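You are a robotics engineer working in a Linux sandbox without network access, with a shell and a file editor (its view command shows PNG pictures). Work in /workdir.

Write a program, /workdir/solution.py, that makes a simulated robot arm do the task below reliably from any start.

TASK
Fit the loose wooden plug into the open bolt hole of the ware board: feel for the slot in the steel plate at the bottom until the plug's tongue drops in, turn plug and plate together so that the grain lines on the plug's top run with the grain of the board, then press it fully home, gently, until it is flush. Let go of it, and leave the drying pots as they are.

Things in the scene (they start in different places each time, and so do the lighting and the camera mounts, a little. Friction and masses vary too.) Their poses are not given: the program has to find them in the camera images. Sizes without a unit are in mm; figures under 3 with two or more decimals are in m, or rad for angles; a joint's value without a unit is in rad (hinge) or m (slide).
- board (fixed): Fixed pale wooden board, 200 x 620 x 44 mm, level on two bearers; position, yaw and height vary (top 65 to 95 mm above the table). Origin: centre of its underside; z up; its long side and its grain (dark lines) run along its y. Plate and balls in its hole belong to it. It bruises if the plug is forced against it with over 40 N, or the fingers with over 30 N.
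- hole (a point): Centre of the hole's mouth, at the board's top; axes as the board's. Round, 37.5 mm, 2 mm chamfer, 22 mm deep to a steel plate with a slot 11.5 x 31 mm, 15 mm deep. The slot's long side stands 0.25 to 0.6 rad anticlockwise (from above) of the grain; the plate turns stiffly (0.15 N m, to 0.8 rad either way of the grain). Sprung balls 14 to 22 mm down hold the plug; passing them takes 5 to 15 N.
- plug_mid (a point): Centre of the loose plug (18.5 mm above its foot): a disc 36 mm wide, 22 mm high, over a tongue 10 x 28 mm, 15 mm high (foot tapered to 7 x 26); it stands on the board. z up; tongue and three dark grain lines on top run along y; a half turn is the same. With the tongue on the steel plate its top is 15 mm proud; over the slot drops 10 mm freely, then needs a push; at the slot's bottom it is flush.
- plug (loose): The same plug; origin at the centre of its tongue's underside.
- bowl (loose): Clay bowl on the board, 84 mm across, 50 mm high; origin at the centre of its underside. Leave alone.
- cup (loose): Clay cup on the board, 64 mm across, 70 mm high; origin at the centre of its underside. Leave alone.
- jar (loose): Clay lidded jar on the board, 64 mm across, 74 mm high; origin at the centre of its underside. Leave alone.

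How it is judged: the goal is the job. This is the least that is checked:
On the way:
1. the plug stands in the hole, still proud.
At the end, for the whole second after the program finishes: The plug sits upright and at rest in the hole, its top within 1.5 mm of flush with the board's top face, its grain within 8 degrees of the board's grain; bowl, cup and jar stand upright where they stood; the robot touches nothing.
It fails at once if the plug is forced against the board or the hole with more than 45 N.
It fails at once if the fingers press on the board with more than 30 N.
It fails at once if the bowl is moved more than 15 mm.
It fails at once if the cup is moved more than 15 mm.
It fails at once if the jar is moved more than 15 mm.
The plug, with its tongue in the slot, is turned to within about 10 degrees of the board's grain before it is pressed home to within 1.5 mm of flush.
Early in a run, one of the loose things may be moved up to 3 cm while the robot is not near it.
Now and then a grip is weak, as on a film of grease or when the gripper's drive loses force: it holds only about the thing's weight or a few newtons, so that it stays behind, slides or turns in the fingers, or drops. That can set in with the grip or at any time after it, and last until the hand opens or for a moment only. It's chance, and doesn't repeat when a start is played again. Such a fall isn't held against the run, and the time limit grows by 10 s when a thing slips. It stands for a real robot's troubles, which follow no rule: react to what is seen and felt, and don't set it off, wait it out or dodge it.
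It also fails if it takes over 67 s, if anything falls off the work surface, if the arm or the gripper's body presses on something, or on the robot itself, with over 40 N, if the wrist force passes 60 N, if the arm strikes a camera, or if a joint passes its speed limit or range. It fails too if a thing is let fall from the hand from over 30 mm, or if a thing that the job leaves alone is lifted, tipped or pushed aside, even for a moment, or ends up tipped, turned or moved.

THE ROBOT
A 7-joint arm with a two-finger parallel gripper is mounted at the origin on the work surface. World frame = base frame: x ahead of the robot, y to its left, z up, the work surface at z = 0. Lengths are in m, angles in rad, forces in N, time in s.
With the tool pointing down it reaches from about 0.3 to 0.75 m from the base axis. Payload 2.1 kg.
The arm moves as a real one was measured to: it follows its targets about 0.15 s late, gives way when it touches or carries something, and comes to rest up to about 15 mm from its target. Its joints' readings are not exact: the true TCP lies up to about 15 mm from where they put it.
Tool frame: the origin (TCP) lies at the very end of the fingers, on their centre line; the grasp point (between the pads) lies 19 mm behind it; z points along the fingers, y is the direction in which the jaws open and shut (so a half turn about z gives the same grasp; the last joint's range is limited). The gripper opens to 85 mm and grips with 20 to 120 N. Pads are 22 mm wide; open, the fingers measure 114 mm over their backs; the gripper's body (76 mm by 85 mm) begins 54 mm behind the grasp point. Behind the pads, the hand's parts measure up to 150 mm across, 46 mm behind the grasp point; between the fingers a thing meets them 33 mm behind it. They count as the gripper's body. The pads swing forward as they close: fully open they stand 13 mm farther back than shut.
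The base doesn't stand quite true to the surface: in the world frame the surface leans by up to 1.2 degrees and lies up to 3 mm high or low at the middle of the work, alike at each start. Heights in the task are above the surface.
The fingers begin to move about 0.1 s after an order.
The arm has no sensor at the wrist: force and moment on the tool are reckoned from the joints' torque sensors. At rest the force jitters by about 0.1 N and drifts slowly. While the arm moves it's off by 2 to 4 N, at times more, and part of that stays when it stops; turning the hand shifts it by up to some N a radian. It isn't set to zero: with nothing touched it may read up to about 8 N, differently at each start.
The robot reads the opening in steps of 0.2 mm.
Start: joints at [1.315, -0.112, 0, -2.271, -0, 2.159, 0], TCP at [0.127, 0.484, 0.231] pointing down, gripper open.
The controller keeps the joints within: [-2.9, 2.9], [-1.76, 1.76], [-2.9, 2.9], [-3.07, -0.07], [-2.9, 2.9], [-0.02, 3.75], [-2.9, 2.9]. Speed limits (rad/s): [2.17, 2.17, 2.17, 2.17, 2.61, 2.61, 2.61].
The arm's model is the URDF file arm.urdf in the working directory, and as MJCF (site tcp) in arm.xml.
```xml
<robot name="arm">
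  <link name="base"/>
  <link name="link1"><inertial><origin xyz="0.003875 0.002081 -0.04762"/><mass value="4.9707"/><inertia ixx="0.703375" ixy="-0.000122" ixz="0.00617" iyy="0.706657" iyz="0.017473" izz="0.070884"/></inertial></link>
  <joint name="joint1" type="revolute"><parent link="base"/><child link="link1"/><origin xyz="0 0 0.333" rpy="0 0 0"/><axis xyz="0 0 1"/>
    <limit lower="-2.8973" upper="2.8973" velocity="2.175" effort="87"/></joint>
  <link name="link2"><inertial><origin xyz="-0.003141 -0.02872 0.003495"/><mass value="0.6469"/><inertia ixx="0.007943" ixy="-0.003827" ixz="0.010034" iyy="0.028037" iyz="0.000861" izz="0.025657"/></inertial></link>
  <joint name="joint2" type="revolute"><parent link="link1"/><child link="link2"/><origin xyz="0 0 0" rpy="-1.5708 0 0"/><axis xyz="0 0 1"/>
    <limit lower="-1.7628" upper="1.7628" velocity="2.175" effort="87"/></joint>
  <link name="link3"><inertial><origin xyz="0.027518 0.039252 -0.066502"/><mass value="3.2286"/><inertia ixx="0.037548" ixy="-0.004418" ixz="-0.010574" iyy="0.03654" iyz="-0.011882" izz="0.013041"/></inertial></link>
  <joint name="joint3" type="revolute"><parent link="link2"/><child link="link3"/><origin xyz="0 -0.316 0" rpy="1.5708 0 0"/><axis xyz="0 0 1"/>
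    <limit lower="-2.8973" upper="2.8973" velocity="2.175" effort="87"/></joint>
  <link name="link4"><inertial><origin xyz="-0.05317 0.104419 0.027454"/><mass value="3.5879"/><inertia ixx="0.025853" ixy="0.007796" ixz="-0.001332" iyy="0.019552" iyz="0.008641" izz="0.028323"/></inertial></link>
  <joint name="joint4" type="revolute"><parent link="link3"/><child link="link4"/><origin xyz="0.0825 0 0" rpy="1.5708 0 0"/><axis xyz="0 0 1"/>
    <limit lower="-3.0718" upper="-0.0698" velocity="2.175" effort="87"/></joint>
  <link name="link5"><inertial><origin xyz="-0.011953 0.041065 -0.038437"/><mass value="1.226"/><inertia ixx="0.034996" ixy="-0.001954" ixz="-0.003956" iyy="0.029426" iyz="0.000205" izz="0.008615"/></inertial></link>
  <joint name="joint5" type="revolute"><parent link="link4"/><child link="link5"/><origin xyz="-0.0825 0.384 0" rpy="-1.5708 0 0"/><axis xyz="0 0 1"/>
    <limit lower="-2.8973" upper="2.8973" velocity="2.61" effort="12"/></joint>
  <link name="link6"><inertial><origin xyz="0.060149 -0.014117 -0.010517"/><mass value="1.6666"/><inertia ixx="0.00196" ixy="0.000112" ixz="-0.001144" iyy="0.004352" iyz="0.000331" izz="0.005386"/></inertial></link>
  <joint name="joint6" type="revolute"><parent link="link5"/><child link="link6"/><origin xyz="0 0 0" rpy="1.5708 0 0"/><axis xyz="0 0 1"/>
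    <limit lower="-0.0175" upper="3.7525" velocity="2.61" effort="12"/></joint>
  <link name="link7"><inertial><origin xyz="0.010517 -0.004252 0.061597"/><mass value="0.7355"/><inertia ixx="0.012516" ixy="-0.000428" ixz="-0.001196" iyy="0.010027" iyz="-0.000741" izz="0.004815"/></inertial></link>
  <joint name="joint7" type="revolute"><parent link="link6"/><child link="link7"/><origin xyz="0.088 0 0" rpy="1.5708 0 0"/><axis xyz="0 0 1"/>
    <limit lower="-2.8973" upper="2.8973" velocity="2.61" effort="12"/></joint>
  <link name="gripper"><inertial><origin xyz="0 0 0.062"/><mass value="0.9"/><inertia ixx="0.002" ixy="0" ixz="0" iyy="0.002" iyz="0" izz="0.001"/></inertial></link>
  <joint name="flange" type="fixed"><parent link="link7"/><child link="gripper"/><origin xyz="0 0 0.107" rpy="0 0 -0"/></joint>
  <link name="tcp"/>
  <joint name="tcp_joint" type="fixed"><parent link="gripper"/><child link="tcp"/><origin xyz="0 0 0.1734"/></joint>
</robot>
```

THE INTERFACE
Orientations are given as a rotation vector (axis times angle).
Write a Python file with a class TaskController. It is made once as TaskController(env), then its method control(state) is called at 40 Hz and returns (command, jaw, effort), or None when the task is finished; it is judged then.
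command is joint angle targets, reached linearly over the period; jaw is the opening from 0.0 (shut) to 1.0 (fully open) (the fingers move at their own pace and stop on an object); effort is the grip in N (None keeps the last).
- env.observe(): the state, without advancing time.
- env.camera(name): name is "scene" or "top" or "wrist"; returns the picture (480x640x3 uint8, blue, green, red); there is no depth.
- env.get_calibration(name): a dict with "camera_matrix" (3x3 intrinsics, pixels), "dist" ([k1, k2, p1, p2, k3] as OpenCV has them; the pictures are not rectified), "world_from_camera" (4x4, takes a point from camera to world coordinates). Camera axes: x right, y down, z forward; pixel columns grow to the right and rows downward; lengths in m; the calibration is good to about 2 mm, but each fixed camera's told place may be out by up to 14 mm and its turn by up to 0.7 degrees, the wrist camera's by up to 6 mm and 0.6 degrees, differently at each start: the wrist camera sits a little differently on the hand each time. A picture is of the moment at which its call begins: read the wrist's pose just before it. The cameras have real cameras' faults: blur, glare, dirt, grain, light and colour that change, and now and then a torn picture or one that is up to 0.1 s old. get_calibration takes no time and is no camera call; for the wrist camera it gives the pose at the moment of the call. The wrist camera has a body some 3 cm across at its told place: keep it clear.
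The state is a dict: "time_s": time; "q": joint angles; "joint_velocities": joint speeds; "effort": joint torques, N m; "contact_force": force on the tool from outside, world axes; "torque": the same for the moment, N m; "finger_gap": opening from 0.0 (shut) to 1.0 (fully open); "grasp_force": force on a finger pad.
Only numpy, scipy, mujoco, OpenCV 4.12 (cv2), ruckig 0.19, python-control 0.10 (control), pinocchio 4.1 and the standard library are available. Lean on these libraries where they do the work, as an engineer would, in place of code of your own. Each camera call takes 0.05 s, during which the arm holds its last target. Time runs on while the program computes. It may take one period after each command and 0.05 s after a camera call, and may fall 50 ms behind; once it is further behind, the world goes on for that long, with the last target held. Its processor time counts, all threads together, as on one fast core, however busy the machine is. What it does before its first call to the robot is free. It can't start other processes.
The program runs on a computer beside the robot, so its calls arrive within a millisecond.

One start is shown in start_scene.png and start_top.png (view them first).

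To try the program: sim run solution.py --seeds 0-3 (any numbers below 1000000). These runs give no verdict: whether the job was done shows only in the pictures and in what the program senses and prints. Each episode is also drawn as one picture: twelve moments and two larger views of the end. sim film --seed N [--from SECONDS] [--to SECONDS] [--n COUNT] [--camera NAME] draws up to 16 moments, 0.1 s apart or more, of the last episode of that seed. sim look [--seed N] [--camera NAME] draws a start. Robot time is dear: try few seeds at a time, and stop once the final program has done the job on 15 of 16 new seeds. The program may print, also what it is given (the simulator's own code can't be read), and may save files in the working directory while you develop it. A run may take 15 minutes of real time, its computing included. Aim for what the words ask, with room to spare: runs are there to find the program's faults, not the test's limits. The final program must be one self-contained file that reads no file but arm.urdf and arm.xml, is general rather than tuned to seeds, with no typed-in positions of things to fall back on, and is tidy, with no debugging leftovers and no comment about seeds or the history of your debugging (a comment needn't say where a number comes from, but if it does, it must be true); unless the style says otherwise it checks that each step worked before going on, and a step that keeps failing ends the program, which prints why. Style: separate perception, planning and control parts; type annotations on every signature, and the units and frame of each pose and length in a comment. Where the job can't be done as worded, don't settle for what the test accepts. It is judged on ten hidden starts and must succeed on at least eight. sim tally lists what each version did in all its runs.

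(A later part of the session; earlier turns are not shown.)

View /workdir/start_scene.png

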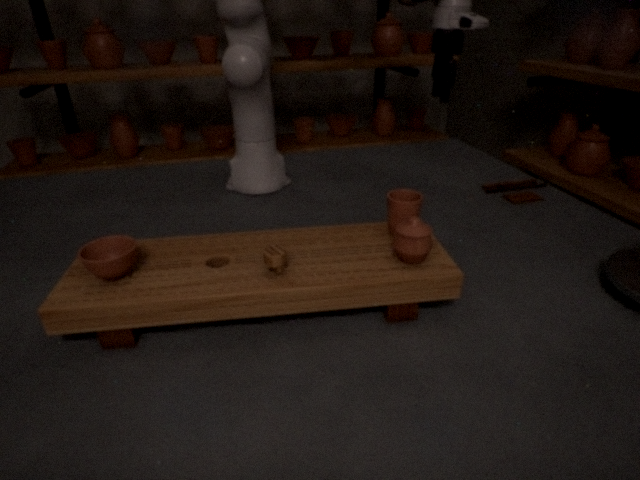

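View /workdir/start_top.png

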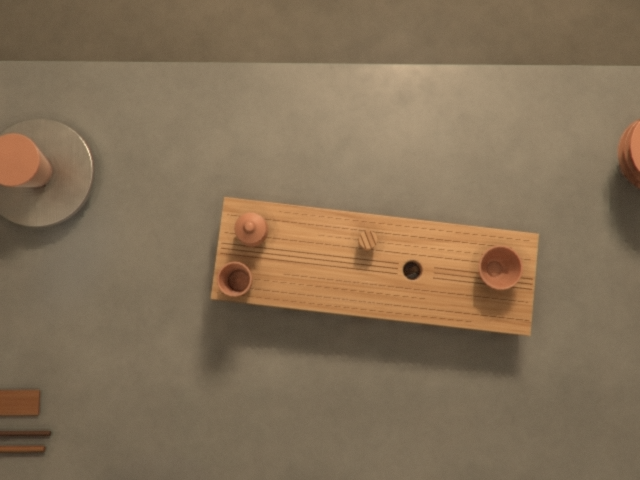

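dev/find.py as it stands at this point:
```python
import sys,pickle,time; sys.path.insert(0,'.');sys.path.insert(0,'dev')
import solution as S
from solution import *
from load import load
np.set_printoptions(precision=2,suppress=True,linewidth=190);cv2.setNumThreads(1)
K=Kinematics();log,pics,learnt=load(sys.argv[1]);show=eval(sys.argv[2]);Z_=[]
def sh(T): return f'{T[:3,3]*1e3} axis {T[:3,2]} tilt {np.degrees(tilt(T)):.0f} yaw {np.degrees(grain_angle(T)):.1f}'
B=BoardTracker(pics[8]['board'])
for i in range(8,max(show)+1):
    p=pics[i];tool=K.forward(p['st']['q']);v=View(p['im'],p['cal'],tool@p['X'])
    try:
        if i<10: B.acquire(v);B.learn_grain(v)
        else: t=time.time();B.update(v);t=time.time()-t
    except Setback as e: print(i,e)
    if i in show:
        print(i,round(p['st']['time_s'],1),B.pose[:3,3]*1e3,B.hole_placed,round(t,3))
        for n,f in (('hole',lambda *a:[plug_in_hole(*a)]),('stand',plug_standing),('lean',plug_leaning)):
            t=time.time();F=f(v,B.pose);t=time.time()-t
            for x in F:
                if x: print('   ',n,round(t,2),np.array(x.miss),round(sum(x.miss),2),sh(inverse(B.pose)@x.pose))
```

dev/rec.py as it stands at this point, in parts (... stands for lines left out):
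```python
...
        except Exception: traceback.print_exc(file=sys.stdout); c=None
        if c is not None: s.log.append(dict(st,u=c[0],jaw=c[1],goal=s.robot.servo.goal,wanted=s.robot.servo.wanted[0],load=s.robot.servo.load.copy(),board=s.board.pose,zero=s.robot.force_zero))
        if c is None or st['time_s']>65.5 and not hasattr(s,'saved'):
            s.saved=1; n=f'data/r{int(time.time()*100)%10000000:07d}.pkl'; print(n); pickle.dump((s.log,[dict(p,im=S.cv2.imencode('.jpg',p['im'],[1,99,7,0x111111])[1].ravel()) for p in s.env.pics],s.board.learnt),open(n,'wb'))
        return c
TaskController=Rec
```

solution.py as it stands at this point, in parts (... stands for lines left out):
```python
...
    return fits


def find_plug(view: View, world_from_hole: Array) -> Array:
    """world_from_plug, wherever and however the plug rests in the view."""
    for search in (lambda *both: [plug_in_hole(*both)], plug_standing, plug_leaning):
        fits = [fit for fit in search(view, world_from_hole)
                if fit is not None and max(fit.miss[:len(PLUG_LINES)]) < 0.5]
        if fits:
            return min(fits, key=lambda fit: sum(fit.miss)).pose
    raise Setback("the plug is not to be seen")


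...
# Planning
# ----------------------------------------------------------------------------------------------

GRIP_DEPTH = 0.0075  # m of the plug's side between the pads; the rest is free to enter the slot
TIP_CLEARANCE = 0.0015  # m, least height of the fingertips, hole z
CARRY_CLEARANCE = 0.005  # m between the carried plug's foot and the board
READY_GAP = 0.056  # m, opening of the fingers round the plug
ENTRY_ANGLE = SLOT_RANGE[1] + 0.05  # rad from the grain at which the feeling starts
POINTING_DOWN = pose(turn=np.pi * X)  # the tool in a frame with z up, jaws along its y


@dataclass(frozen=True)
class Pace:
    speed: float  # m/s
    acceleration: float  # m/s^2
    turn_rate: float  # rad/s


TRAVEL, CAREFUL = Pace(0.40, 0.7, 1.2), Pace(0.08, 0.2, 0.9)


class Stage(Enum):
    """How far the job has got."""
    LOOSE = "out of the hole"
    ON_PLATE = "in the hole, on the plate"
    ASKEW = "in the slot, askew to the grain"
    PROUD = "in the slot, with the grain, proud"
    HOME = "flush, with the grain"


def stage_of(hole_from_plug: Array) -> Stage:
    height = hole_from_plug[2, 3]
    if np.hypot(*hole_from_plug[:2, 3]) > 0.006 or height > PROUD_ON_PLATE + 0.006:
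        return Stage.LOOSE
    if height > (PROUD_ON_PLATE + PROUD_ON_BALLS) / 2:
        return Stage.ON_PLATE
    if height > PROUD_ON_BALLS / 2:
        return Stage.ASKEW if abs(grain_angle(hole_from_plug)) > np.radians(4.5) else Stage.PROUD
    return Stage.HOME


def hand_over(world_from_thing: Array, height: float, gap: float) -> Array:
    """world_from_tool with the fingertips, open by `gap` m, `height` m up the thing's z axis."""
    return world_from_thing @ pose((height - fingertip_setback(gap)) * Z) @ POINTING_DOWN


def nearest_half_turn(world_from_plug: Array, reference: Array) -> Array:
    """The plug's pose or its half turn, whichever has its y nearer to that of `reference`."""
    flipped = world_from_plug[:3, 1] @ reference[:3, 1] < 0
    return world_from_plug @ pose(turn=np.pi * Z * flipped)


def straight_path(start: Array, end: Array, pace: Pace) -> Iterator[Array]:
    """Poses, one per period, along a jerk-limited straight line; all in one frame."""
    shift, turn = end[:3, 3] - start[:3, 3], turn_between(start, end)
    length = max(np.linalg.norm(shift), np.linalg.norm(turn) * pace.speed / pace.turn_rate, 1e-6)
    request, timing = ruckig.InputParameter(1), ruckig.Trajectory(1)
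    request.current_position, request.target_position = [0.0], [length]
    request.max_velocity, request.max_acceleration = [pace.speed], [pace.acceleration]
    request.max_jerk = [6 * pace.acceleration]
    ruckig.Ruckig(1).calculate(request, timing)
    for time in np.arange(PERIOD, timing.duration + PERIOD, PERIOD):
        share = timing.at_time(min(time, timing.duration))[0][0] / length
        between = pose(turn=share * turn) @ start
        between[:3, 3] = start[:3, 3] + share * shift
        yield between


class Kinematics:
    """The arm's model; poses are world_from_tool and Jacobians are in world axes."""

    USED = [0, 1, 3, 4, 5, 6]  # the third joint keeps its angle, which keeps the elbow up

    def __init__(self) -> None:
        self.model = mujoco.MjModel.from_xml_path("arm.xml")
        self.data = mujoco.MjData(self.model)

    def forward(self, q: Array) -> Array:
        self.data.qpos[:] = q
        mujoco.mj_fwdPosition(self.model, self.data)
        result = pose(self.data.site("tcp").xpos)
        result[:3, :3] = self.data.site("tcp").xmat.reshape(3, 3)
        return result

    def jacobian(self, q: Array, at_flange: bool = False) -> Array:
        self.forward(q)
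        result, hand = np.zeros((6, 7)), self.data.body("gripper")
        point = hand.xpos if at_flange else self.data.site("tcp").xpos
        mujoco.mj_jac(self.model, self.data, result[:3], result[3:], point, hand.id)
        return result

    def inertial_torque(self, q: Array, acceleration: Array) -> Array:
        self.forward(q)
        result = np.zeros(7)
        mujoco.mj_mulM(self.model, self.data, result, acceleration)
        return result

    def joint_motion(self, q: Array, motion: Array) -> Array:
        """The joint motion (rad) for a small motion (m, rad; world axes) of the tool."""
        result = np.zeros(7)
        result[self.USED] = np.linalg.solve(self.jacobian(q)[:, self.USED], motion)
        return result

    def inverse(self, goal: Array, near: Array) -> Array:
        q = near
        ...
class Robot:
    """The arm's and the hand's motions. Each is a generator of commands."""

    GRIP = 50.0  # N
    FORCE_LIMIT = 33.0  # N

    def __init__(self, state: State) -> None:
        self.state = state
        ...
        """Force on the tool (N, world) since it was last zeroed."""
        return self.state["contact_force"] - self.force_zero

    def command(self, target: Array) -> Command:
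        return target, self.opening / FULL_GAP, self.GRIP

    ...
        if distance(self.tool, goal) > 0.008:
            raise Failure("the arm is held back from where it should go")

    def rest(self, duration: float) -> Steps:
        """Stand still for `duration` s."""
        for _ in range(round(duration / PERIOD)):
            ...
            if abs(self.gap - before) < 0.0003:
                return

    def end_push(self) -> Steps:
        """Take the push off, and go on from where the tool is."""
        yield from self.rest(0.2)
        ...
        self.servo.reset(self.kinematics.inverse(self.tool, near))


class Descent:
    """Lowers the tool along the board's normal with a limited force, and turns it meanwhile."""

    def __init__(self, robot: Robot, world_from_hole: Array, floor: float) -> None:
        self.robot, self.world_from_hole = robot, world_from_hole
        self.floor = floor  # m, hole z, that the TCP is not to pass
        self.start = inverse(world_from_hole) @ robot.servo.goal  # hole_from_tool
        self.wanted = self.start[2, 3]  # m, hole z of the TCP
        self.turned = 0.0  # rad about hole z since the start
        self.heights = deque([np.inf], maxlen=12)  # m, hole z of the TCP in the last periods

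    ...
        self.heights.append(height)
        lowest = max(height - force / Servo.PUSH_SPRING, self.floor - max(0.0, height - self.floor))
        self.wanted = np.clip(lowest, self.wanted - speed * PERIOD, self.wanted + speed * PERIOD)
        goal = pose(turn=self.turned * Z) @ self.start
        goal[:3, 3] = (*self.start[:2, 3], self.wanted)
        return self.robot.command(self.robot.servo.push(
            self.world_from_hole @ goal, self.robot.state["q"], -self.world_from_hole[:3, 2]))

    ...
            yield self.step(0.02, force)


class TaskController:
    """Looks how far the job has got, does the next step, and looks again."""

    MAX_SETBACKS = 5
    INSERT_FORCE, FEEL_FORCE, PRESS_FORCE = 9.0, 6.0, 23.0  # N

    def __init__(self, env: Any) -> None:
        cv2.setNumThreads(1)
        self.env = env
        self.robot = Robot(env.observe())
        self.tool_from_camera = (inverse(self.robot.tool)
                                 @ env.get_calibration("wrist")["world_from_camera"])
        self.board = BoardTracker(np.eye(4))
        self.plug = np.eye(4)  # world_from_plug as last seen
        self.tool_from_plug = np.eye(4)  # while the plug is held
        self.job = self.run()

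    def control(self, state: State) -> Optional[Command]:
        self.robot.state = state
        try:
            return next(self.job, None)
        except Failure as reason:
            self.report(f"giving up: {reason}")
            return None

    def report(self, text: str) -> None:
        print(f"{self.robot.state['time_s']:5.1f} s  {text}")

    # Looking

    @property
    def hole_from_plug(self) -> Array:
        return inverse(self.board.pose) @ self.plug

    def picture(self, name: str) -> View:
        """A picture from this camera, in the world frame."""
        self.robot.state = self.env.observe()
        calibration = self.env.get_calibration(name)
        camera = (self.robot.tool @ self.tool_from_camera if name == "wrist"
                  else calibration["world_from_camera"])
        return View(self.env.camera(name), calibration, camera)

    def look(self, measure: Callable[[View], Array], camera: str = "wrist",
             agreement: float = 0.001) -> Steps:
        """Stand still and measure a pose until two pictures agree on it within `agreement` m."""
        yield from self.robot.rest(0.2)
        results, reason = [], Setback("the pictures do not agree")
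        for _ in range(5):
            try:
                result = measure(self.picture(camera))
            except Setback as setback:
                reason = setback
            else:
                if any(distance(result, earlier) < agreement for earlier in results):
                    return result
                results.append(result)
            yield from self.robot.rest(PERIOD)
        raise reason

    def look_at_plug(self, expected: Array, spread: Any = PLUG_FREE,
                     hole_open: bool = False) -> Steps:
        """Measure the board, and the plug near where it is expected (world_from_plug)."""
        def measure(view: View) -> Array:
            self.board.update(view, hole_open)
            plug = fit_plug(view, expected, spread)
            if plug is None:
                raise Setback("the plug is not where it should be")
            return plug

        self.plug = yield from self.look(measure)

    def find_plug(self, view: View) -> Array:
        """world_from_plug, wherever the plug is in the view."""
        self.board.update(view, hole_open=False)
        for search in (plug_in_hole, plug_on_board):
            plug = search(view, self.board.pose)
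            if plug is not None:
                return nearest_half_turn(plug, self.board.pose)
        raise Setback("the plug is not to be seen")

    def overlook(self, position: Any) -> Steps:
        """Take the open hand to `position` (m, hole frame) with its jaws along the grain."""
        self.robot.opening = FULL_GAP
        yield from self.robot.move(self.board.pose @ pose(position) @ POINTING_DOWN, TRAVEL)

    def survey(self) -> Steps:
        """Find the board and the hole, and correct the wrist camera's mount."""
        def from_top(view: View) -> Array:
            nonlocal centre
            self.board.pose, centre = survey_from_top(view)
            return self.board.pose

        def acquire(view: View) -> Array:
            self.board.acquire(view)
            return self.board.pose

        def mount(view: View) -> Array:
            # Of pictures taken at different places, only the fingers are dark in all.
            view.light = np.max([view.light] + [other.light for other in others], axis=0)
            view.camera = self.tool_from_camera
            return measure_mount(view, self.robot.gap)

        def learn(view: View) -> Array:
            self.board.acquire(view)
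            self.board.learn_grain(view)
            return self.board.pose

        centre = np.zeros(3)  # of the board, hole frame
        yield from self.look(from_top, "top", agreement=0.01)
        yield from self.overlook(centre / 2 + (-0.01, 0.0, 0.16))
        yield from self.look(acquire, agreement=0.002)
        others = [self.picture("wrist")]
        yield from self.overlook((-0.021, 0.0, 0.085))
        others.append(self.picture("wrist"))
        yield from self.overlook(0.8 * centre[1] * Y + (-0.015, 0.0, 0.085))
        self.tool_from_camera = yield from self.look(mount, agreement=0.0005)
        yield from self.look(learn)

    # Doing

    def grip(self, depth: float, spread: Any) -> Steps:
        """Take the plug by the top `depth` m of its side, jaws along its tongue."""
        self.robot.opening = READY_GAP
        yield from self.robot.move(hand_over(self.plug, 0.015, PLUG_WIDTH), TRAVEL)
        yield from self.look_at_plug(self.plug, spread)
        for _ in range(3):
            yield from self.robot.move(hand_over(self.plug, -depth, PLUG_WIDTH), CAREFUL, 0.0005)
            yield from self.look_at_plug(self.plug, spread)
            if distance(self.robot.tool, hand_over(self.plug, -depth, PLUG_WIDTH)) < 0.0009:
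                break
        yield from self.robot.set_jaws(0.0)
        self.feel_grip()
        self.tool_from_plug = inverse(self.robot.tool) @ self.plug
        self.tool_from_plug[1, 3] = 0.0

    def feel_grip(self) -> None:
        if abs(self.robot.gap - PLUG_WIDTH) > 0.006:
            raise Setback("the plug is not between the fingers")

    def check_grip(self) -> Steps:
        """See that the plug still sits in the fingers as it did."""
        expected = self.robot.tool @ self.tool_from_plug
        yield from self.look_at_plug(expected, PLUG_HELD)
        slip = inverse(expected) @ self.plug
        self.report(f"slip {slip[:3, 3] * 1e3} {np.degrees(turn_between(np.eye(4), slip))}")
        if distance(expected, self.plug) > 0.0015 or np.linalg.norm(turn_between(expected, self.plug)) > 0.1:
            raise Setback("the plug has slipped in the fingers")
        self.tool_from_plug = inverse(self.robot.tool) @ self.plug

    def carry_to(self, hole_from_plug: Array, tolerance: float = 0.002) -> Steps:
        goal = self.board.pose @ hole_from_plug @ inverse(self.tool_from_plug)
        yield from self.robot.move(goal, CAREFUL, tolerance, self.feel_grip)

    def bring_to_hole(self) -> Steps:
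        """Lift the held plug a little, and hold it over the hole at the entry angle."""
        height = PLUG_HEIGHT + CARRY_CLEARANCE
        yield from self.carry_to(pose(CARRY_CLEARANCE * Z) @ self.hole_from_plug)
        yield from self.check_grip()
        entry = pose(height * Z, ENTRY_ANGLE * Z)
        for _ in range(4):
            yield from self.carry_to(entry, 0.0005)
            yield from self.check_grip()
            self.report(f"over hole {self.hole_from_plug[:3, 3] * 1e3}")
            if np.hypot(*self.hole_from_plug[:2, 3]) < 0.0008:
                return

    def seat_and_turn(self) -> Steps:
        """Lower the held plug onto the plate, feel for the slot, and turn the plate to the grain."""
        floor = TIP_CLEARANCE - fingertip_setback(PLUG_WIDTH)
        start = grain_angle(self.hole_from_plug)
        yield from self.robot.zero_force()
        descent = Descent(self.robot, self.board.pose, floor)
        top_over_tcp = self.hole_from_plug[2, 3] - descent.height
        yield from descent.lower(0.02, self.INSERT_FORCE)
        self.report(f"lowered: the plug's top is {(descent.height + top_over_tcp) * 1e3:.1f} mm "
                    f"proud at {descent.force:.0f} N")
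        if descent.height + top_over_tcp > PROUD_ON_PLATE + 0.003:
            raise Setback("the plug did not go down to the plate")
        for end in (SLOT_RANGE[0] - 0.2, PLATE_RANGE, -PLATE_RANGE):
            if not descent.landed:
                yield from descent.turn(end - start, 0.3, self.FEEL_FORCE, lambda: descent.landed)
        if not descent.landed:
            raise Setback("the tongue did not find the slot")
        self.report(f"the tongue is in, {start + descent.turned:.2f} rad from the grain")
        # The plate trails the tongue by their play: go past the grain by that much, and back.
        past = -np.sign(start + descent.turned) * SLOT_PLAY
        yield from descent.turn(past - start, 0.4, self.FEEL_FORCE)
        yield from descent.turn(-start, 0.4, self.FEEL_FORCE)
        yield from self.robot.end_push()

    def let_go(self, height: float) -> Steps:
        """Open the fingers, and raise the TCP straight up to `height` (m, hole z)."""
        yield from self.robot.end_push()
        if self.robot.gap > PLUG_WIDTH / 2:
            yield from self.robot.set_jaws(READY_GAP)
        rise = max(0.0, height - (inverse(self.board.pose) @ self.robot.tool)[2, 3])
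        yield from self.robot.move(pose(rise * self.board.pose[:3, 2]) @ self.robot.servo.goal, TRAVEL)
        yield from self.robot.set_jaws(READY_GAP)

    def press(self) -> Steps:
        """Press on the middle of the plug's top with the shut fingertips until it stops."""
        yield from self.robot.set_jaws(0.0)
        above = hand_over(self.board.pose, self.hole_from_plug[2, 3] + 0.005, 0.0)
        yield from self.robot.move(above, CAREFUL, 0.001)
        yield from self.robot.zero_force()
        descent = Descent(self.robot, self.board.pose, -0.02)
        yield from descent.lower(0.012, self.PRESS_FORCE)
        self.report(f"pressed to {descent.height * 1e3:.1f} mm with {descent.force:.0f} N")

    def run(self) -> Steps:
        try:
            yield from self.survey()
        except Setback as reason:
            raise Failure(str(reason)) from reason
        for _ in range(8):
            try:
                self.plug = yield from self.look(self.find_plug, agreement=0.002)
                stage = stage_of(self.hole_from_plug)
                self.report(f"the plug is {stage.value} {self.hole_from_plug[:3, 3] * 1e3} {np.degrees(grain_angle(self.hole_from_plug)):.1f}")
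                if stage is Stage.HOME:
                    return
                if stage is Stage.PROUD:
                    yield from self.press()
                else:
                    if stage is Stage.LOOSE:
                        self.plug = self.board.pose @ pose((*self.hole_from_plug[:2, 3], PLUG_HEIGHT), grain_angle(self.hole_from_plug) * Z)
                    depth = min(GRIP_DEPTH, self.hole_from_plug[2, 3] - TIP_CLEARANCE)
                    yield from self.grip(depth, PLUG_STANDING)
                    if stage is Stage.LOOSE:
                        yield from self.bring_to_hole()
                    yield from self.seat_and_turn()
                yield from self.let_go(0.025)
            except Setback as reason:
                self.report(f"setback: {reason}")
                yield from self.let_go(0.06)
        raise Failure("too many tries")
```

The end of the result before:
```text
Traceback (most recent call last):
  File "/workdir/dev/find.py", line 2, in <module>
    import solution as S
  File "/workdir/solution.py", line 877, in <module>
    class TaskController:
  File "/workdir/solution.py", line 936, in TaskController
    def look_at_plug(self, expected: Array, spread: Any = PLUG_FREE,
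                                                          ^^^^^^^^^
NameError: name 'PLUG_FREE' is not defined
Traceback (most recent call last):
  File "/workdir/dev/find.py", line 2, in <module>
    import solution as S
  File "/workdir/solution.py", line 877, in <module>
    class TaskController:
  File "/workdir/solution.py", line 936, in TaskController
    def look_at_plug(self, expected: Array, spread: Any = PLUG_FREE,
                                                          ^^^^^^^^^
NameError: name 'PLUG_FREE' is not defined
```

```bash
cd /workdir; python - <<'E'
s=open('solution.py').read()
def rep(a,b):
    global s
    assert s.count(a)==1,a
    s=s.replace(a,b)
def block(a,b,new):
    global s
    i=s.index(a);j=s.index(b,i) if b else len(s);s=s[:i]+new+s[j:]

block('GRIP_DEPTH = ','def straight_path','''GRIP_DEPTH = 0.0075  # m of the plug's side between the pads; the rest is free to enter the slot
TIP_CLEARANCE = 0.0015  # m, least height of the fingertips, hole z
CARRY_HEIGHT = PLUG_HEIGHT + 0.005  # m, hole z of the plug's top: low, so a dropped plug stands
LONGEST_LEG = 0.07  # m carried on the joint readings alone
LAST_STOP = 0.038  # m from the hole's axis, where the plug's foot is still over wood
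OVERLOOK_HEIGHT = 0.085  # m, hole z of the TCP; the open fingers then clear the pots
READY_GAP = 0.056  # m, opening of the fingers round the plug
ENTRY_ANGLE = SLOT_RANGE[1] + 0.05  # rad from the grain at which the feeling starts
GRAIN_TOLERANCE = np.radians(4.0)
UPRIGHT = 0.12  # rad, greatest tilt that counts as upright
STEEPEST_HAND = 0.45  # rad from upright; leaning more, the hand's body could reach a pot
POINTING_DOWN = pose(turn=np.pi * X)  # the tool in a frame with z up, jaws along its y


@dataclass(frozen=True)
class Pace:
    speed: float  # m/s
    acceleration: float  # m/s^2
    turn_rate: float  # rad/s


TRAVEL, CAREFUL = Pace(0.40, 0.7, 1.4), Pace(0.07, 0.2, 1.1)


class Stage(Enum):
    """How far the job has got."""
    LOOSE = "loose"
    ON_PLATE = "in the hole, on the plate"
    ASKEW = "in the slot, askew to the grain"
    PROUD = "in the slot, with the grain, proud"
    HOME = "down in the hole"


def off_axis(hole_from_plug: Array) -> float:
    """How far (m) the plug's top is from the hole's axis."""
    return float(np.hypot(*hole_from_plug[:2, 3]))


def stage_of(hole_from_plug: Array) -> Stage:
    height = hole_from_plug[2, 3]
    if off_axis(hole_from_plug) > 0.004 or height > PROUD_ON_PLATE + 0.004:
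        return Stage.LOOSE
    if height > (PROUD_ON_PLATE + PROUD_ON_BALLS) / 2:
        return Stage.ON_PLATE
    if height < PROUD_ON_BALLS / 2:
        return Stage.HOME
    return Stage.ASKEW if abs(grain_angle(hole_from_plug)) > GRAIN_TOLERANCE else Stage.PROUD


def nearest_half_turn(frame: Array, direction: Array) -> Array:
    """The pose or its half turn about z, whichever has its y nearer to `direction`."""
    return frame @ pose(turn=np.pi * Z * (frame[:3, 1] @ direction < 0))


def hand_over(frame: Array, height: float, gap: float) -> Array:
    """The tool's pose with the fingertips, open by `gap` m, `height` m up the frame's z axis."""
    return frame @ pose((height - fingertip_setback(gap)) * Z) @ POINTING_DOWN


def grasp(hole_from_plug: Array, jaws: Array, back_off: float = 0.0) -> Array:
    """hole_from_tool for taking the plug by its disc, or `back_off` m short of that.

    The jaws close along the tongue, on which the plug stands firmest, or else level across a
    leaning plug; of the two ways round, the one nearer to `jaws` (hole frame) is taken.
    """
    depth = min(GRIP_DEPTH, hole_from_plug[2, 3] - TIP_CLEARANCE)
    frame, lean = hole_from_plug @ pose(-depth * Z), tilt(hole_from_plug)
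    if lean > UPRIGHT:
        level = np.cross(Z, frame[:3, 2]) / np.sin(lean)
        frame = (pose(frame[:3, 3], min(lean, STEEPEST_HAND) * level)
                 @ pose(turn=np.arctan2(-level[0], level[1]) * Z))
    return hand_over(nearest_half_turn(frame, jaws), back_off, PLUG_WIDTH)


def next_stop(hole_from_plug: Array) -> Array:
    """hole_from_plug at the end of the next leg of the carry to the hole.

    The plug goes tongue first: if the grip fails, the pads push it along upright.
    """
    (x, y, _), away = hole_from_plug[:3, 3], off_axis(hole_from_plug)
    heading = half_turn_angle(np.arctan2(-x, y))
    if tilt(hole_from_plug) > UPRIGHT or abs(
            half_turn_angle(heading - grain_angle(hole_from_plug))) > 0.2:
        return pose((x, y, CARRY_HEIGHT), heading * Z)
    legs = np.ceil((away - LAST_STOP - 0.008) / LONGEST_LEG)
    share = 1 - (1 - LAST_STOP / away) / legs if legs > 0 else 0.0
    turn = turn_between(np.eye(4), hole_from_plug)[2]
    return pose((share * x, share * y, CARRY_HEIGHT), turn * Z)


def lowest_tcp(hole_from_tool: Array, hole_from_plug: Array) -> float:
    """Hole z (m) of the TCP that keeps the fingertips off the board and the plug off the balls."""
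    corners = grid((-PAD_HALF_WIDTH, PAD_HALF_WIDTH), np.array([-1, 1]) * (
        PLUG_WIDTH / 2 + PAD_FACES[1]), -fingertip_setback(PLUG_WIDTH))
    room = min(apply(hole_from_tool, corners)[..., 2].min() - TIP_CLEARANCE,
               hole_from_plug[2, 3] - PROUD_ON_BALLS - 0.001)
    return hole_from_tool[2, 3] - max(room, 0.0)


''')
rep('''    GRIP = 50.0  # N
    FORCE_LIMIT = 33.0  # N
''','''    GRIP = 35.0  # N
    FORCE_LIMIT = 33.0  # N
''')
block('    def command(self','    def rest(self, duration','''    @property
    def holding(self) -> bool:
        """Whether the fingers are shut on something as wide as the plug."""
        return self.opening == 0 and abs(self.gap - PLUG_WIDTH) < 0.006

    @property
    def grip_firm(self) -> bool:
        return self.state["grasp_force"] > self.GRIP / 2

    def command(self, target: Array) -> Command:
        return target, self.opening / FULL_GAP, self.GRIP

    def move(self, goal: Array, pace: Pace, tolerance: float = 0.002,
             alarm: Callable[[], bool] = lambda: False) -> Steps:
        """Go straight to `goal` (world_from_tool), and take a moment to get within `tolerance` m.

        Halts and returns False if the alarm goes.
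        """
        path = list(straight_path(self.servo.goal, goal, pace))
        for count, step in enumerate(path + [goal] * 32):
            if alarm():
                yield from self.halt()
                return False
            if np.linalg.norm(self.force) > self.FORCE_LIMIT:
                raise Setback("something is in the hand's way")
            if (count >= len(path) + Servo.LAG and distance(self.tool, goal) < tolerance
                    and np.abs(self.state["joint_velocities"]).max() < 0.02):
                break
            yield self.command(self.servo.track(step, self.state["q"]))
        if distance(self.tool, goal) > 0.008:
            raise Setback("the arm is held back from where it should go")
        return True

''')
block('    def end_push','class Descent','''    def halt(self) -> Steps:
        """Stop moving or pushing, and go on from where the tool comes to rest."""
        target = self.servo.rest(self.state["q"])
        for _ in range(2 * Servo.LAG):
            yield self.command(target)
        self.servo.reset(self.kinematics.inverse(self.tool, self.servo.wanted[-1]))


''')
rep('''    def __init__(self, robot: Robot, world_from_hole: Array, floor: float) -> None:
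''','''    def __init__(self, robot: Robot, world_from_hole: Array, floor: float) -> None:
''')
rep('''        goal = pose(turn=self.turned * Z) @ self.start
        goal[:3, 3] = (*self.start[:2, 3], self.wanted)
''','''        goal = pose(turn=self.turned * Z) @ self.start
        goal[2, 3] = self.wanted
''')
rep("self.turned = 0.0  # rad about hole z since the start","self.turned = 0.0  # rad about the hole's axis since the start")
block('class TaskController',None,'''class TaskController:
    """Looks how far the job has got, does the next step, and looks again."""

    MAX_ROUNDS = 9
    SET_DOWN_FORCE, INSERT_FORCE, FEEL_FORCE = 3.0, 9.0, 5.0  # N
    PRESS_FORCES = (20.0, 27.0)  # N; the second only if the first was not enough
    FLUSH = 0.0012  # m, hole z at or below which the pressing fingertips must stop

    def __init__(self, env: Any) -> None:
        cv2.setNumThreads(1)
        self.env = env
        self.robot = Robot(env.observe())
        self.tool_from_camera = (inverse(self.robot.tool)
                                 @ env.get_calibration("wrist")["world_from_camera"])
        self.board = BoardTracker(np.eye(4))
        self.board_centre = np.zeros(3)  # m, hole frame
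        self.plug = np.eye(4)  # hole_from_plug as last seen
        self.tool_from_plug = np.eye(4)  # while the plug is held
        self.job = self.run()

    def control(self, state: State) -> Optional[Command]:
        self.robot.state = state
        try:
            return next(self.job, None)
        except Failure as reason:
            self.report(f"giving up: {reason}")
            return None

    def report(self, text: str) -> None:
        print(f"{self.robot.state['time_s']:5.1f} s  {text}")

    @property
    def hole_from_tool(self) -> Array:
        return inverse(self.board.pose) @ self.robot.tool

    def go(self, hole_from_tool: Array, pace: Pace, tolerance: float = 0.002) -> Steps:
        yield from self.robot.move(self.board.pose @ hole_from_tool, pace, tolerance)

    def overlook(self, x: float, y: float, z: float = OVERLOOK_HEIGHT) -> Steps:
        """Take the open hand to this place (m, hole frame) with its jaws along the grain."""
        self.robot.opening = FULL_GAP
        yield from self.go(pose((x, y, z)) @ POINTING_DOWN, TRAVEL)

    # Looking

    def picture(self, name: str) -> View:
        """A picture from this camera, in the world frame."""
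        self.robot.state = self.env.observe()
        calibration = self.env.get_calibration(name)
        camera = (self.robot.tool @ self.tool_from_camera if name == "wrist"
                  else calibration["world_from_camera"])
        return View(self.env.camera(name), calibration, camera)

    def look(self, measure: Callable[[View], Array], camera: str = "wrist",
             agreement: float = 0.001) -> Steps:
        """Stand still and measure a pose until two pictures agree on it within `agreement` m."""
        yield from self.robot.rest(0.2)
        results, reason = [], Setback("the pictures do not agree")
        for attempt in range(5):
            try:
                result = measure(self.picture(camera))
            except Setback as setback:
                reason = setback
                if attempt >= 2 and not results:
                    break
            else:
                if any(distance(result, earlier) < agreement for earlier in results):
                    return result
                results.append(result)
            yield from self.robot.rest(PERIOD)
        raise reason

    def look_at_plug(self, search: Callable[[View], Optional[Fit]], jaws: Array,
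                     agreement: float = 0.001) -> Steps:
        """Measure board and plug in the same pictures; the plug's y is kept near `jaws`."""
        def measure(view: View) -> Array:
            self.board.update(view)
            fit = search(view)
            if fit is None:
                raise Setback("the plug is not where it was looked for")
            return nearest_half_turn(inverse(self.board.pose) @ fit.pose, jaws)

        self.plug = yield from self.look(measure, agreement=agreement)

    def survey(self) -> Steps:
        """Find the board and the hole, and correct the wrist camera's mount."""
        def from_top(view: View) -> Array:
            self.board.pose, self.board_centre = survey_from_top(view)
            return self.board.pose

        def acquire(view: View) -> Array:
            self.board.acquire(view)
            return self.board.pose

        def mount(view: View) -> Array:
            # Of pictures taken at different places, only the fingers are dark in all.
            view.light = np.max([view.light] + [other.light for other in others], axis=0)
            view.camera = self.tool_from_camera
            return measure_mount(view, self.robot.gap)

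        def learn(view: View) -> Array:
            self.board.acquire(view)
            self.board.learn_grain(view)
            return self.board.pose

        yield from self.look(from_top, "top", agreement=0.01)
        yield from self.overlook(-0.01, self.board_centre[1] / 2, 0.16)
        yield from self.look(acquire, agreement=0.002)
        others = [self.picture("wrist")]
        yield from self.overlook(-0.021, 0.0)
        others.append(self.picture("wrist"))
        yield from self.overlook(-0.015, 0.8 * self.board_centre[1])
        self.tool_from_camera = yield from self.look(mount, agreement=0.0005)
        yield from self.look(learn)

    def search_for_plug(self) -> Steps:
        """Find the plug from where the hand is, or else from other places over the board."""
        for x, y in ((0.025, 1.5), (-0.015, 0.0), (-0.015, 2.5), (None, None)):
            try:
                yield from self.look_at_plug(
                    lambda view: find_plug(view, self.board.pose), Y, agreement=0.003)
                return
            except Setback as reason:
                if x is None:
                    raise Failure(f"the plug is lost: {reason}") from reason
                yield from self.rise(OVERLOOK_HEIGHT)
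                yield from self.overlook(x, y * self.board_centre[1], OVERLOOK_HEIGHT + 0.02)

    def check_grip(self) -> Steps:
        """See how the plug sits in the fingers, and that it has not slid down onto the board."""
        if not self.robot.holding:
            raise Setback("the plug is not between the fingers")
        expected = self.robot.tool @ self.tool_from_plug
        yield from self.look_at_plug(lambda view: plug_in_hand(view, expected),
                                     (inverse(self.board.pose) @ expected)[:3, 1])
        before, self.tool_from_plug = self.tool_from_plug, inverse(self.hole_from_tool) @ self.plug
        self.report(f"   held {self.tool_from_plug[:3, 3] * 1e3} {np.degrees(turn_between(POINTING_DOWN, self.tool_from_plug))} at {self.plug[:3, 3] * 1e3} {np.degrees(grain_angle(self.plug)):.1f} grip {self.robot.state['grasp_force']:.0f} {self.board.hole_placed}")
        slid = distance(before, self.tool_from_plug)
        if slid > 0.0015:
            self.report(f"the plug has slid {slid * 1e3:.1f} mm in the fingers")
        barely_held = -self.tool_from_plug[2, 3] < 0.004
        dropped = slid > 0.0015 and self.plug[2, 3] < PLUG_HEIGHT + 0.0015
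        if (barely_held or dropped) and off_axis(self.plug) > HOLE_RADIUS + 0.01:
            raise Setback("the plug has slipped")

    # Doing

    def grip(self) -> Steps:
        """Come down round the plug, look again, and shut the fingers on it."""
        def again(view: View) -> Optional[Fit]:
            if stage_of(self.plug) is not Stage.LOOSE:
                return plug_in_hole(view, self.board.pose)
            spread = PLUG_LEANING if tilt(self.plug) > UPRIGHT else PLUG_STANDING
            return plug_near(view, self.board.pose @ self.plug, spread)

        jaws = -grasp(self.plug, Y)[:3, 1]
        self.robot.opening = READY_GAP
        yield from self.go(grasp(self.plug, jaws, GRIP_DEPTH + 0.014), TRAVEL)
        yield from self.look_at_plug(again, self.plug[:3, 1])
        for _ in range(3):
            yield from self.go(grasp(self.plug, jaws), CAREFUL, 0.0005)
            yield from self.look_at_plug(again, self.plug[:3, 1])
            if distance(self.hole_from_tool, grasp(self.plug, jaws)) < 0.001:
                break
        yield from self.robot.set_jaws(0.0)
        if not self.robot.holding:
            raise Setback("the fingers did not close on the plug")
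        self.plug = nearest_half_turn(self.plug, jaws)
        self.tool_from_plug = inverse(self.hole_from_tool) @ self.plug
        self.tool_from_plug[1, 3] = 0.0  # the pads centre it

    def carry_to(self, hole_from_plug: Array, tolerance: float = 0.002) -> Steps:
        """Move the held plug and check the grip, also on the way if it is felt to give."""
        for _ in range(3):
            firm = self.robot.grip_firm
            arrived = yield from self.robot.move(
                self.board.pose @ hole_from_plug @ inverse(self.tool_from_plug), CAREFUL, tolerance,
                alarm=lambda: not self.robot.holding or (firm and not self.robot.grip_firm))
            if not arrived:
                self.report("the grip has given way")
            yield from self.check_grip()
            if arrived:
                return
        raise Setback("the grip keeps giving way")

    def bring_to_hole(self) -> Steps:
        yield from self.carry_to(pose((CARRY_HEIGHT - self.plug[2, 3]) * Z) @ self.plug)
        for _ in range(8):
            if off_axis(self.plug) < HOLE_RADIUS:
                return
            yield from self.carry_to(next_stop(self.plug))
        raise Setback("the plug does not get to the hole")

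    def descent(self) -> Descent:
        return Descent(self.robot, self.board.pose, lowest_tcp(self.hole_from_tool, self.plug))

    def insert(self) -> Steps:
        """Centre the held plug over the hole, and lower it until its tongue is on the plate."""
        for _ in range(3):
            for _ in range(4):
                yield from self.carry_to(pose(CARRY_HEIGHT * Z, ENTRY_ANGLE * Z), 0.0005)
                if self.board.hole_placed and off_axis(self.plug) < 0.001:
                    break
            yield from self.robot.zero_force()
            yield from self.descent().lower(0.02, self.INSERT_FORCE)
            yield from self.robot.halt()
            yield from self.check_grip()
            if stage_of(self.plug) is not Stage.LOOSE:
                self.report(f"the plug is in the hole, {self.plug[2, 3] * 1e3:.1f} mm proud")
                return
            self.report("the plug caught on the rim")
        raise Setback("the plug does not go into the hole")

    def feel_for_slot(self) -> Steps:
        """Turn the held plug on the plate, bearing down lightly, until its tongue drops in."""
        start, descent = grain_angle(self.plug), self.descent()
        if (self.plug[2, 3] - (descent.height - descent.floor)) > PROUD_ON_PLATE - 0.004:
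            raise Setback("this grip leaves the tongue no room to drop")
        yield from self.robot.zero_force()
        yield from descent.lower(0.02, self.FEEL_FORCE)
        for end in (SLOT_RANGE[0] - 0.15, PLATE_RANGE, -PLATE_RANGE):
            if not descent.landed:
                yield from descent.turn(end - start, 0.3, self.FEEL_FORCE, lambda: descent.landed)
        yield from self.robot.halt()
        yield from self.check_grip()
        if self.plug[2, 3] > PROUD_ON_PLATE - 0.003:
            raise Setback("the tongue has not dropped into the slot")
        self.report(f"the tongue dropped in, {np.degrees(grain_angle(self.plug)):.0f} degrees "
                    "from the grain")

    def turn_to_grain(self) -> Steps:
        """Turn plug and plate; the plate trails by their play, so go that far past, and back."""
        start = grain_angle(self.plug)
        yield from self.robot.zero_force()
        descent = self.descent()
        yield from descent.turn(-start - np.sign(start) * SLOT_PLAY, 0.45, self.FEEL_FORCE)
        yield from descent.turn(-start, 0.3, self.FEEL_FORCE)

    def press(self) -> Steps:
        """Press on the middle of the plug's top with the shut fingertips until it is flush."""
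        yield from self.robot.set_jaws(0.0)
        yield from self.go(hand_over(np.eye(4), self.plug[2, 3] + 0.004, 0.0), CAREFUL, 0.001)
        yield from self.robot.zero_force()
        descent = Descent(self.robot, self.board.pose, floor=-0.03)
        for force in self.PRESS_FORCES:
            yield from descent.lower(0.012, force)
            self.report(f"pressed with {descent.force:.0f} N to {descent.height * 1e3:.1f} mm")
            if descent.height < self.FLUSH:
                return
        raise Setback("the plug stopped short of flush")

    def rise(self, height: float) -> Steps:
        """Raise the TCP straight to at least `height` (m, hole z)."""
        now = inverse(self.board.pose) @ self.robot.servo.goal
        yield from self.go(pose(max(0.0, height - now[2, 3]) * Z) @ now, TRAVEL)

    def set_down(self) -> Steps:
        """Lower the held plug until it stands on the board or in the hole."""
        plug = self.hole_from_tool @ self.tool_from_plug
        standing = PROUD_ON_PLATE if off_axis(plug) < HOLE_RADIUS else PLUG_HEIGHT
        if plug[2, 3] > standing + 0.001:
            floor = self.hole_from_tool[2, 3] - (plug[2, 3] - standing) - 0.002
            yield from self.robot.zero_force()
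            yield from Descent(self.robot, self.board.pose, floor).lower(0.02, self.SET_DOWN_FORCE)
            yield from self.robot.halt()

    def let_go(self) -> Steps:
        """Release the plug, and draw back far enough to see it."""
        yield from self.robot.halt()
        if self.robot.holding:
            yield from self.set_down()
            yield from self.robot.set_jaws(READY_GAP)
        yield from self.rise(self.hole_from_tool[2, 3] + 0.022)
        yield from self.robot.set_jaws(READY_GAP)

    def advance(self, stage: Stage) -> Steps:
        """Take the job on from this stage, as far as it goes without letting go of the plug."""
        if stage in (Stage.PROUD, Stage.HOME):
            yield from self.press()
            return
        yield from self.grip()
        if stage is Stage.LOOSE:
            yield from self.bring_to_hole()
            yield from self.insert()
        if stage is not Stage.ASKEW:
            yield from self.feel_for_slot()
        yield from self.turn_to_grain()

    def run(self) -> Steps:
        try:
            yield from self.survey()
            pressed = False
            for _ in range(self.MAX_ROUNDS):
                yield from self.search_for_plug()
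                stage, askew = stage_of(self.plug), abs(np.degrees(grain_angle(self.plug)))
                self.report(f"the plug is {stage.value}, {askew:.1f} degrees from the grain {self.plug[:3, 3] * 1e3} {np.degrees(tilt(self.plug)):.0f}")
                if stage is Stage.HOME and pressed:
                    yield from self.rise(OVERLOOK_HEIGHT)
                    if askew > 8:
                        raise Failure("the plug is flush but askew, and cannot be gripped again")
                    self.report("done")
                    return
                try:
                    yield from self.advance(stage)
                    pressed = stage in (Stage.PROUD, Stage.HOME)
                except Setback as reason:
                    self.report(f"setback: {reason}")
                yield from self.let_go()
        except Setback as reason:
            raise Failure(str(reason)) from reason
        raise Failure("the steps keep failing")
''')
rep('''def find_plug(view: View, world_from_hole: Array) -> Array:
    """world_from_plug, wherever and however the plug rests in the view."""''','''def find_plug(view: View, world_from_hole: Array) -> Optional[Fit]:
    """The plug, wherever and however it rests in the view."""''')
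rep('''sum(fit.miss)).pose
    raise Setback("the plug is not to be seen")''','''sum(fit.miss))
    return None''')
open('solution.py','w').write(s)
E
sed -i 's/s.board.learnt/None/' dev/rec.py
export OMP_NUM_THREADS=1; python dev/find.py data/r2471390.pkl 10,12,20,23,50; python dev/find.py data/r2472150.pkl 10,12,28,32,35
```

```text
10 6.6 [ 557.64 -109.56   73.42] True 0.061
    stand 0.18 [0.5  0.4  0.41 0.91 1.3  1.09] 4.61 [ 20.27 161.68  37.  ] axis [-0. -0.  1.] tilt 0 yaw 39.6
    lean 0.71 [0.9  0.24 0.06 0.49 1.3  1.27] 4.26 [-11.89 -48.31  26.87] axis [-0.85 -0.02  0.53] tilt 58 yaw 0.4
12 8.8 [ 559.09 -108.84   71.92] True 0.062
    stand 0.19 [0.03 0.04 0.1  0.79 0.79 0.82] 2.57 [ 27.93 153.56  37.01] axis [-0. -0.  1.] tilt 0 yaw 39.5
    lean 0.77 [0.16 0.98 0.17 1.3  0.87 1.3 ] 4.77 [-5.7  53.81 27.73] axis [-0.69  0.16  0.71] tilt 45 yaw -2.1
    lean 0.77 [0.81 0.56 0.09 1.3  0.56 1.3 ] 4.62 [-5.59 52.65 27.86] axis [-0.66  0.32  0.68] tilt 47 yaw -3.7
20 15.4 [ 556.11 -109.49   71.25] True 0.055
    stand 0.18 [0.42 0.07 0.74 0.91 1.3  0.87] 4.31 [ 3.39  2.1  37.01] axis [-0. -0.  1.] tilt 0 yaw 36.0
    lean 0.83 [0.31 0.83 0.12 1.3  0.9  1.15] 4.61 [11.54 10.17 19.07] axis [-0.52 -0.5   0.69] tilt 47 yaw 39.3
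    lean 0.83 [0.19 0.24 0.13 1.3  0.91 1.16] 3.93 [11.61 10.28 19.3 ] axis [-0.28 -0.17  0.94] tilt 19 yaw 35.4
    lean 0.83 [0.32 0.18 0.16 1.3  0.61 1.02] 3.59 [13.3   7.47 19.8 ] axis [-0.04 -0.43  0.9 ] tilt 25 yaw 47.0
    lean 0.83 [0.08 0.08 0.09 1.3  0.89 0.91] 3.35 [ 4.92  4.28 33.18] axis [-0.07 -0.05  1.  ] tilt 5 yaw 36.2
23 17.7 [ 556.6  -110.19   71.46] True 0.054
    lean 0.83 [0.19 0.91 0.08 0.88 1.3  1.24] 4.61 [ -8.48 -58.45  27.  ] axis [-0.77 -0.06  0.63] tilt 51 yaw 1.0
    lean 0.83 [0.15 0.93 0.09 0.88 1.3  1.25] 4.6 [ -8.51 -58.9   27.09] axis [-0.78  0.01  0.63] tilt 51 yaw -0.2
    lean 0.83 [0.2  0.41 0.11 0.56 0.88 0.83] 2.99 [-7.57 -8.41 27.16] axis [-0.53 -0.48  0.7 ] tilt 46 yaw 41.4
    lean 0.83 [0.18 0.25 0.13 1.19 0.9  0.99] 3.65 [-7.29 -5.05 21.74] axis [-0.61 -0.28  0.74] tilt 42 yaw 36.2
    lean 0.83 [0.31 0.16 0.23 0.82 1.3  0.88] 3.7 [-6.52 -5.75 21.56] axis [-0.32 -0.59  0.74] tilt 42 yaw 46.8
    lean 0.83 [0.1  0.19 0.11 1.3  1.3  1.1 ] 4.1 [-7.16 -4.83 21.66] axis [-0.13 -0.03  0.99] tilt 8 yaw 39.4
50 30.6 [ 556.31 -109.89   71.61] True 0.056
    stand 0.17 [0.91 0.14 0.21 0.52 1.03 1.21] 4.01 [-11.16 -13.99  36.99] axis [0. 0. 1.] tilt 0 yaw 41.8
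    lean 0.71 [0.24 0.25 0.22 0.09 1.3  0.76] 2.86 [-4.72 -3.9  15.23] axis [-0.33 -0.55  0.76] tilt 40 yaw 46.8
    lean 0.71 [0.43 0.05 0.35 1.3  0.87 1.13] 4.13 [ -8.29 -10.    28.04] axis [-0.34  0.41  0.84] tilt 33 yaw 22.6
    lean 0.71 [0.29 0.22 0.36 0.33 0.88 0.55] 2.63 [-4.9  -3.8  15.39] axis [-0.23 -0.64  0.73] tilt 43 yaw 50.9
    lean 0.71 [0.13 0.31 0.3  0.72 0.47 0.99] 2.91 [ -9.81 -12.81  33.84] axis [ 0.02 -0.01  1.  ] tilt 1 yaw 42.2
10 6.4 [600.85   0.26  77.42] True 0.051
    stand 0.17 [0.06 0.05 0.04 0.18 0.17 0.91] 1.41 [-17.2  118.77  37.  ] axis [0. 0. 1.] tilt 0 yaw -15.6
    lean 0.57 [1.23 0.09 0.03 1.3  1.3  1.3 ] 5.25 [-11.77 -89.3   27.4 ] axis [-0.83 -0.07  0.55] tilt 57 yaw 1.9
    lean 0.57 [0.17 0.15 0.63 0.91 0.88 0.99] 3.73 [-14.24 122.2   30.23] axis [-0.55 -0.19  0.82] tilt 35 yaw -9.5
12 8.2 [600.42   3.62  78.59] True 0.052
    stand 0.17 [0.08 0.08 0.05 0.88 0.92 0.93] 2.94 [-17.43 118.99  37.  ] axis [ 0. -0.  1.] tilt 0 yaw -15.7
    stand 0.17 [0.09 0.07 0.06 1.13 0.65 0.88] 2.87 [-17.52 118.68  37.  ] axis [ 0. -0.  1.] tilt 0 yaw -15.8
28 19.8 [599.74  -0.47  75.37] True 0.054
32 21.5 [599.68  -0.31  75.45] True 0.049
    stand 0.17 [0.51 0.12 1.24 1.3  0.87 1.24] 5.28 [ 1.76  7.84 37.01] axis [-0. -0.  1.] tilt 0 yaw 37.3
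35 25.9 [600.22  -0.75  75.67] True 0.052
    lean 0.7 [0.16 0.85 0.08 1.3  0.88 1.3 ] 4.57 [  -8.99 -127.45   26.82] axis [-0.79 -0.05  0.61] tilt 53 yaw 1.0
    lean 0.7 [0.16 0.25 0.17 0.52 1.3  0.91] 3.31 [-8.8  -5.49 23.95] axis [-0.45 -0.52  0.73] tilt 43 yaw 51.2
    lean 0.7 [0.25 0.23 0.43 0.67 0.91 0.89] 3.39 [-9.46 -6.79 27.91] axis [-0.3  0.3  0.9] tilt 25 yaw 40.5
    lean 0.7 [0.24 0.15 0.15 0.91 0.9  0.78] 3.14 [-5.98 -6.3  21.38] axis [-0.27 -0.6   0.76] tilt 41 yaw 55.6
    lean 0.7 [0.11 0.27 0.21 0.78 1.3  1.  ] 3.67 [-7.88 -4.86 21.92] axis [-0.16  0.04  0.99] tilt 9 yaw 48.7
```

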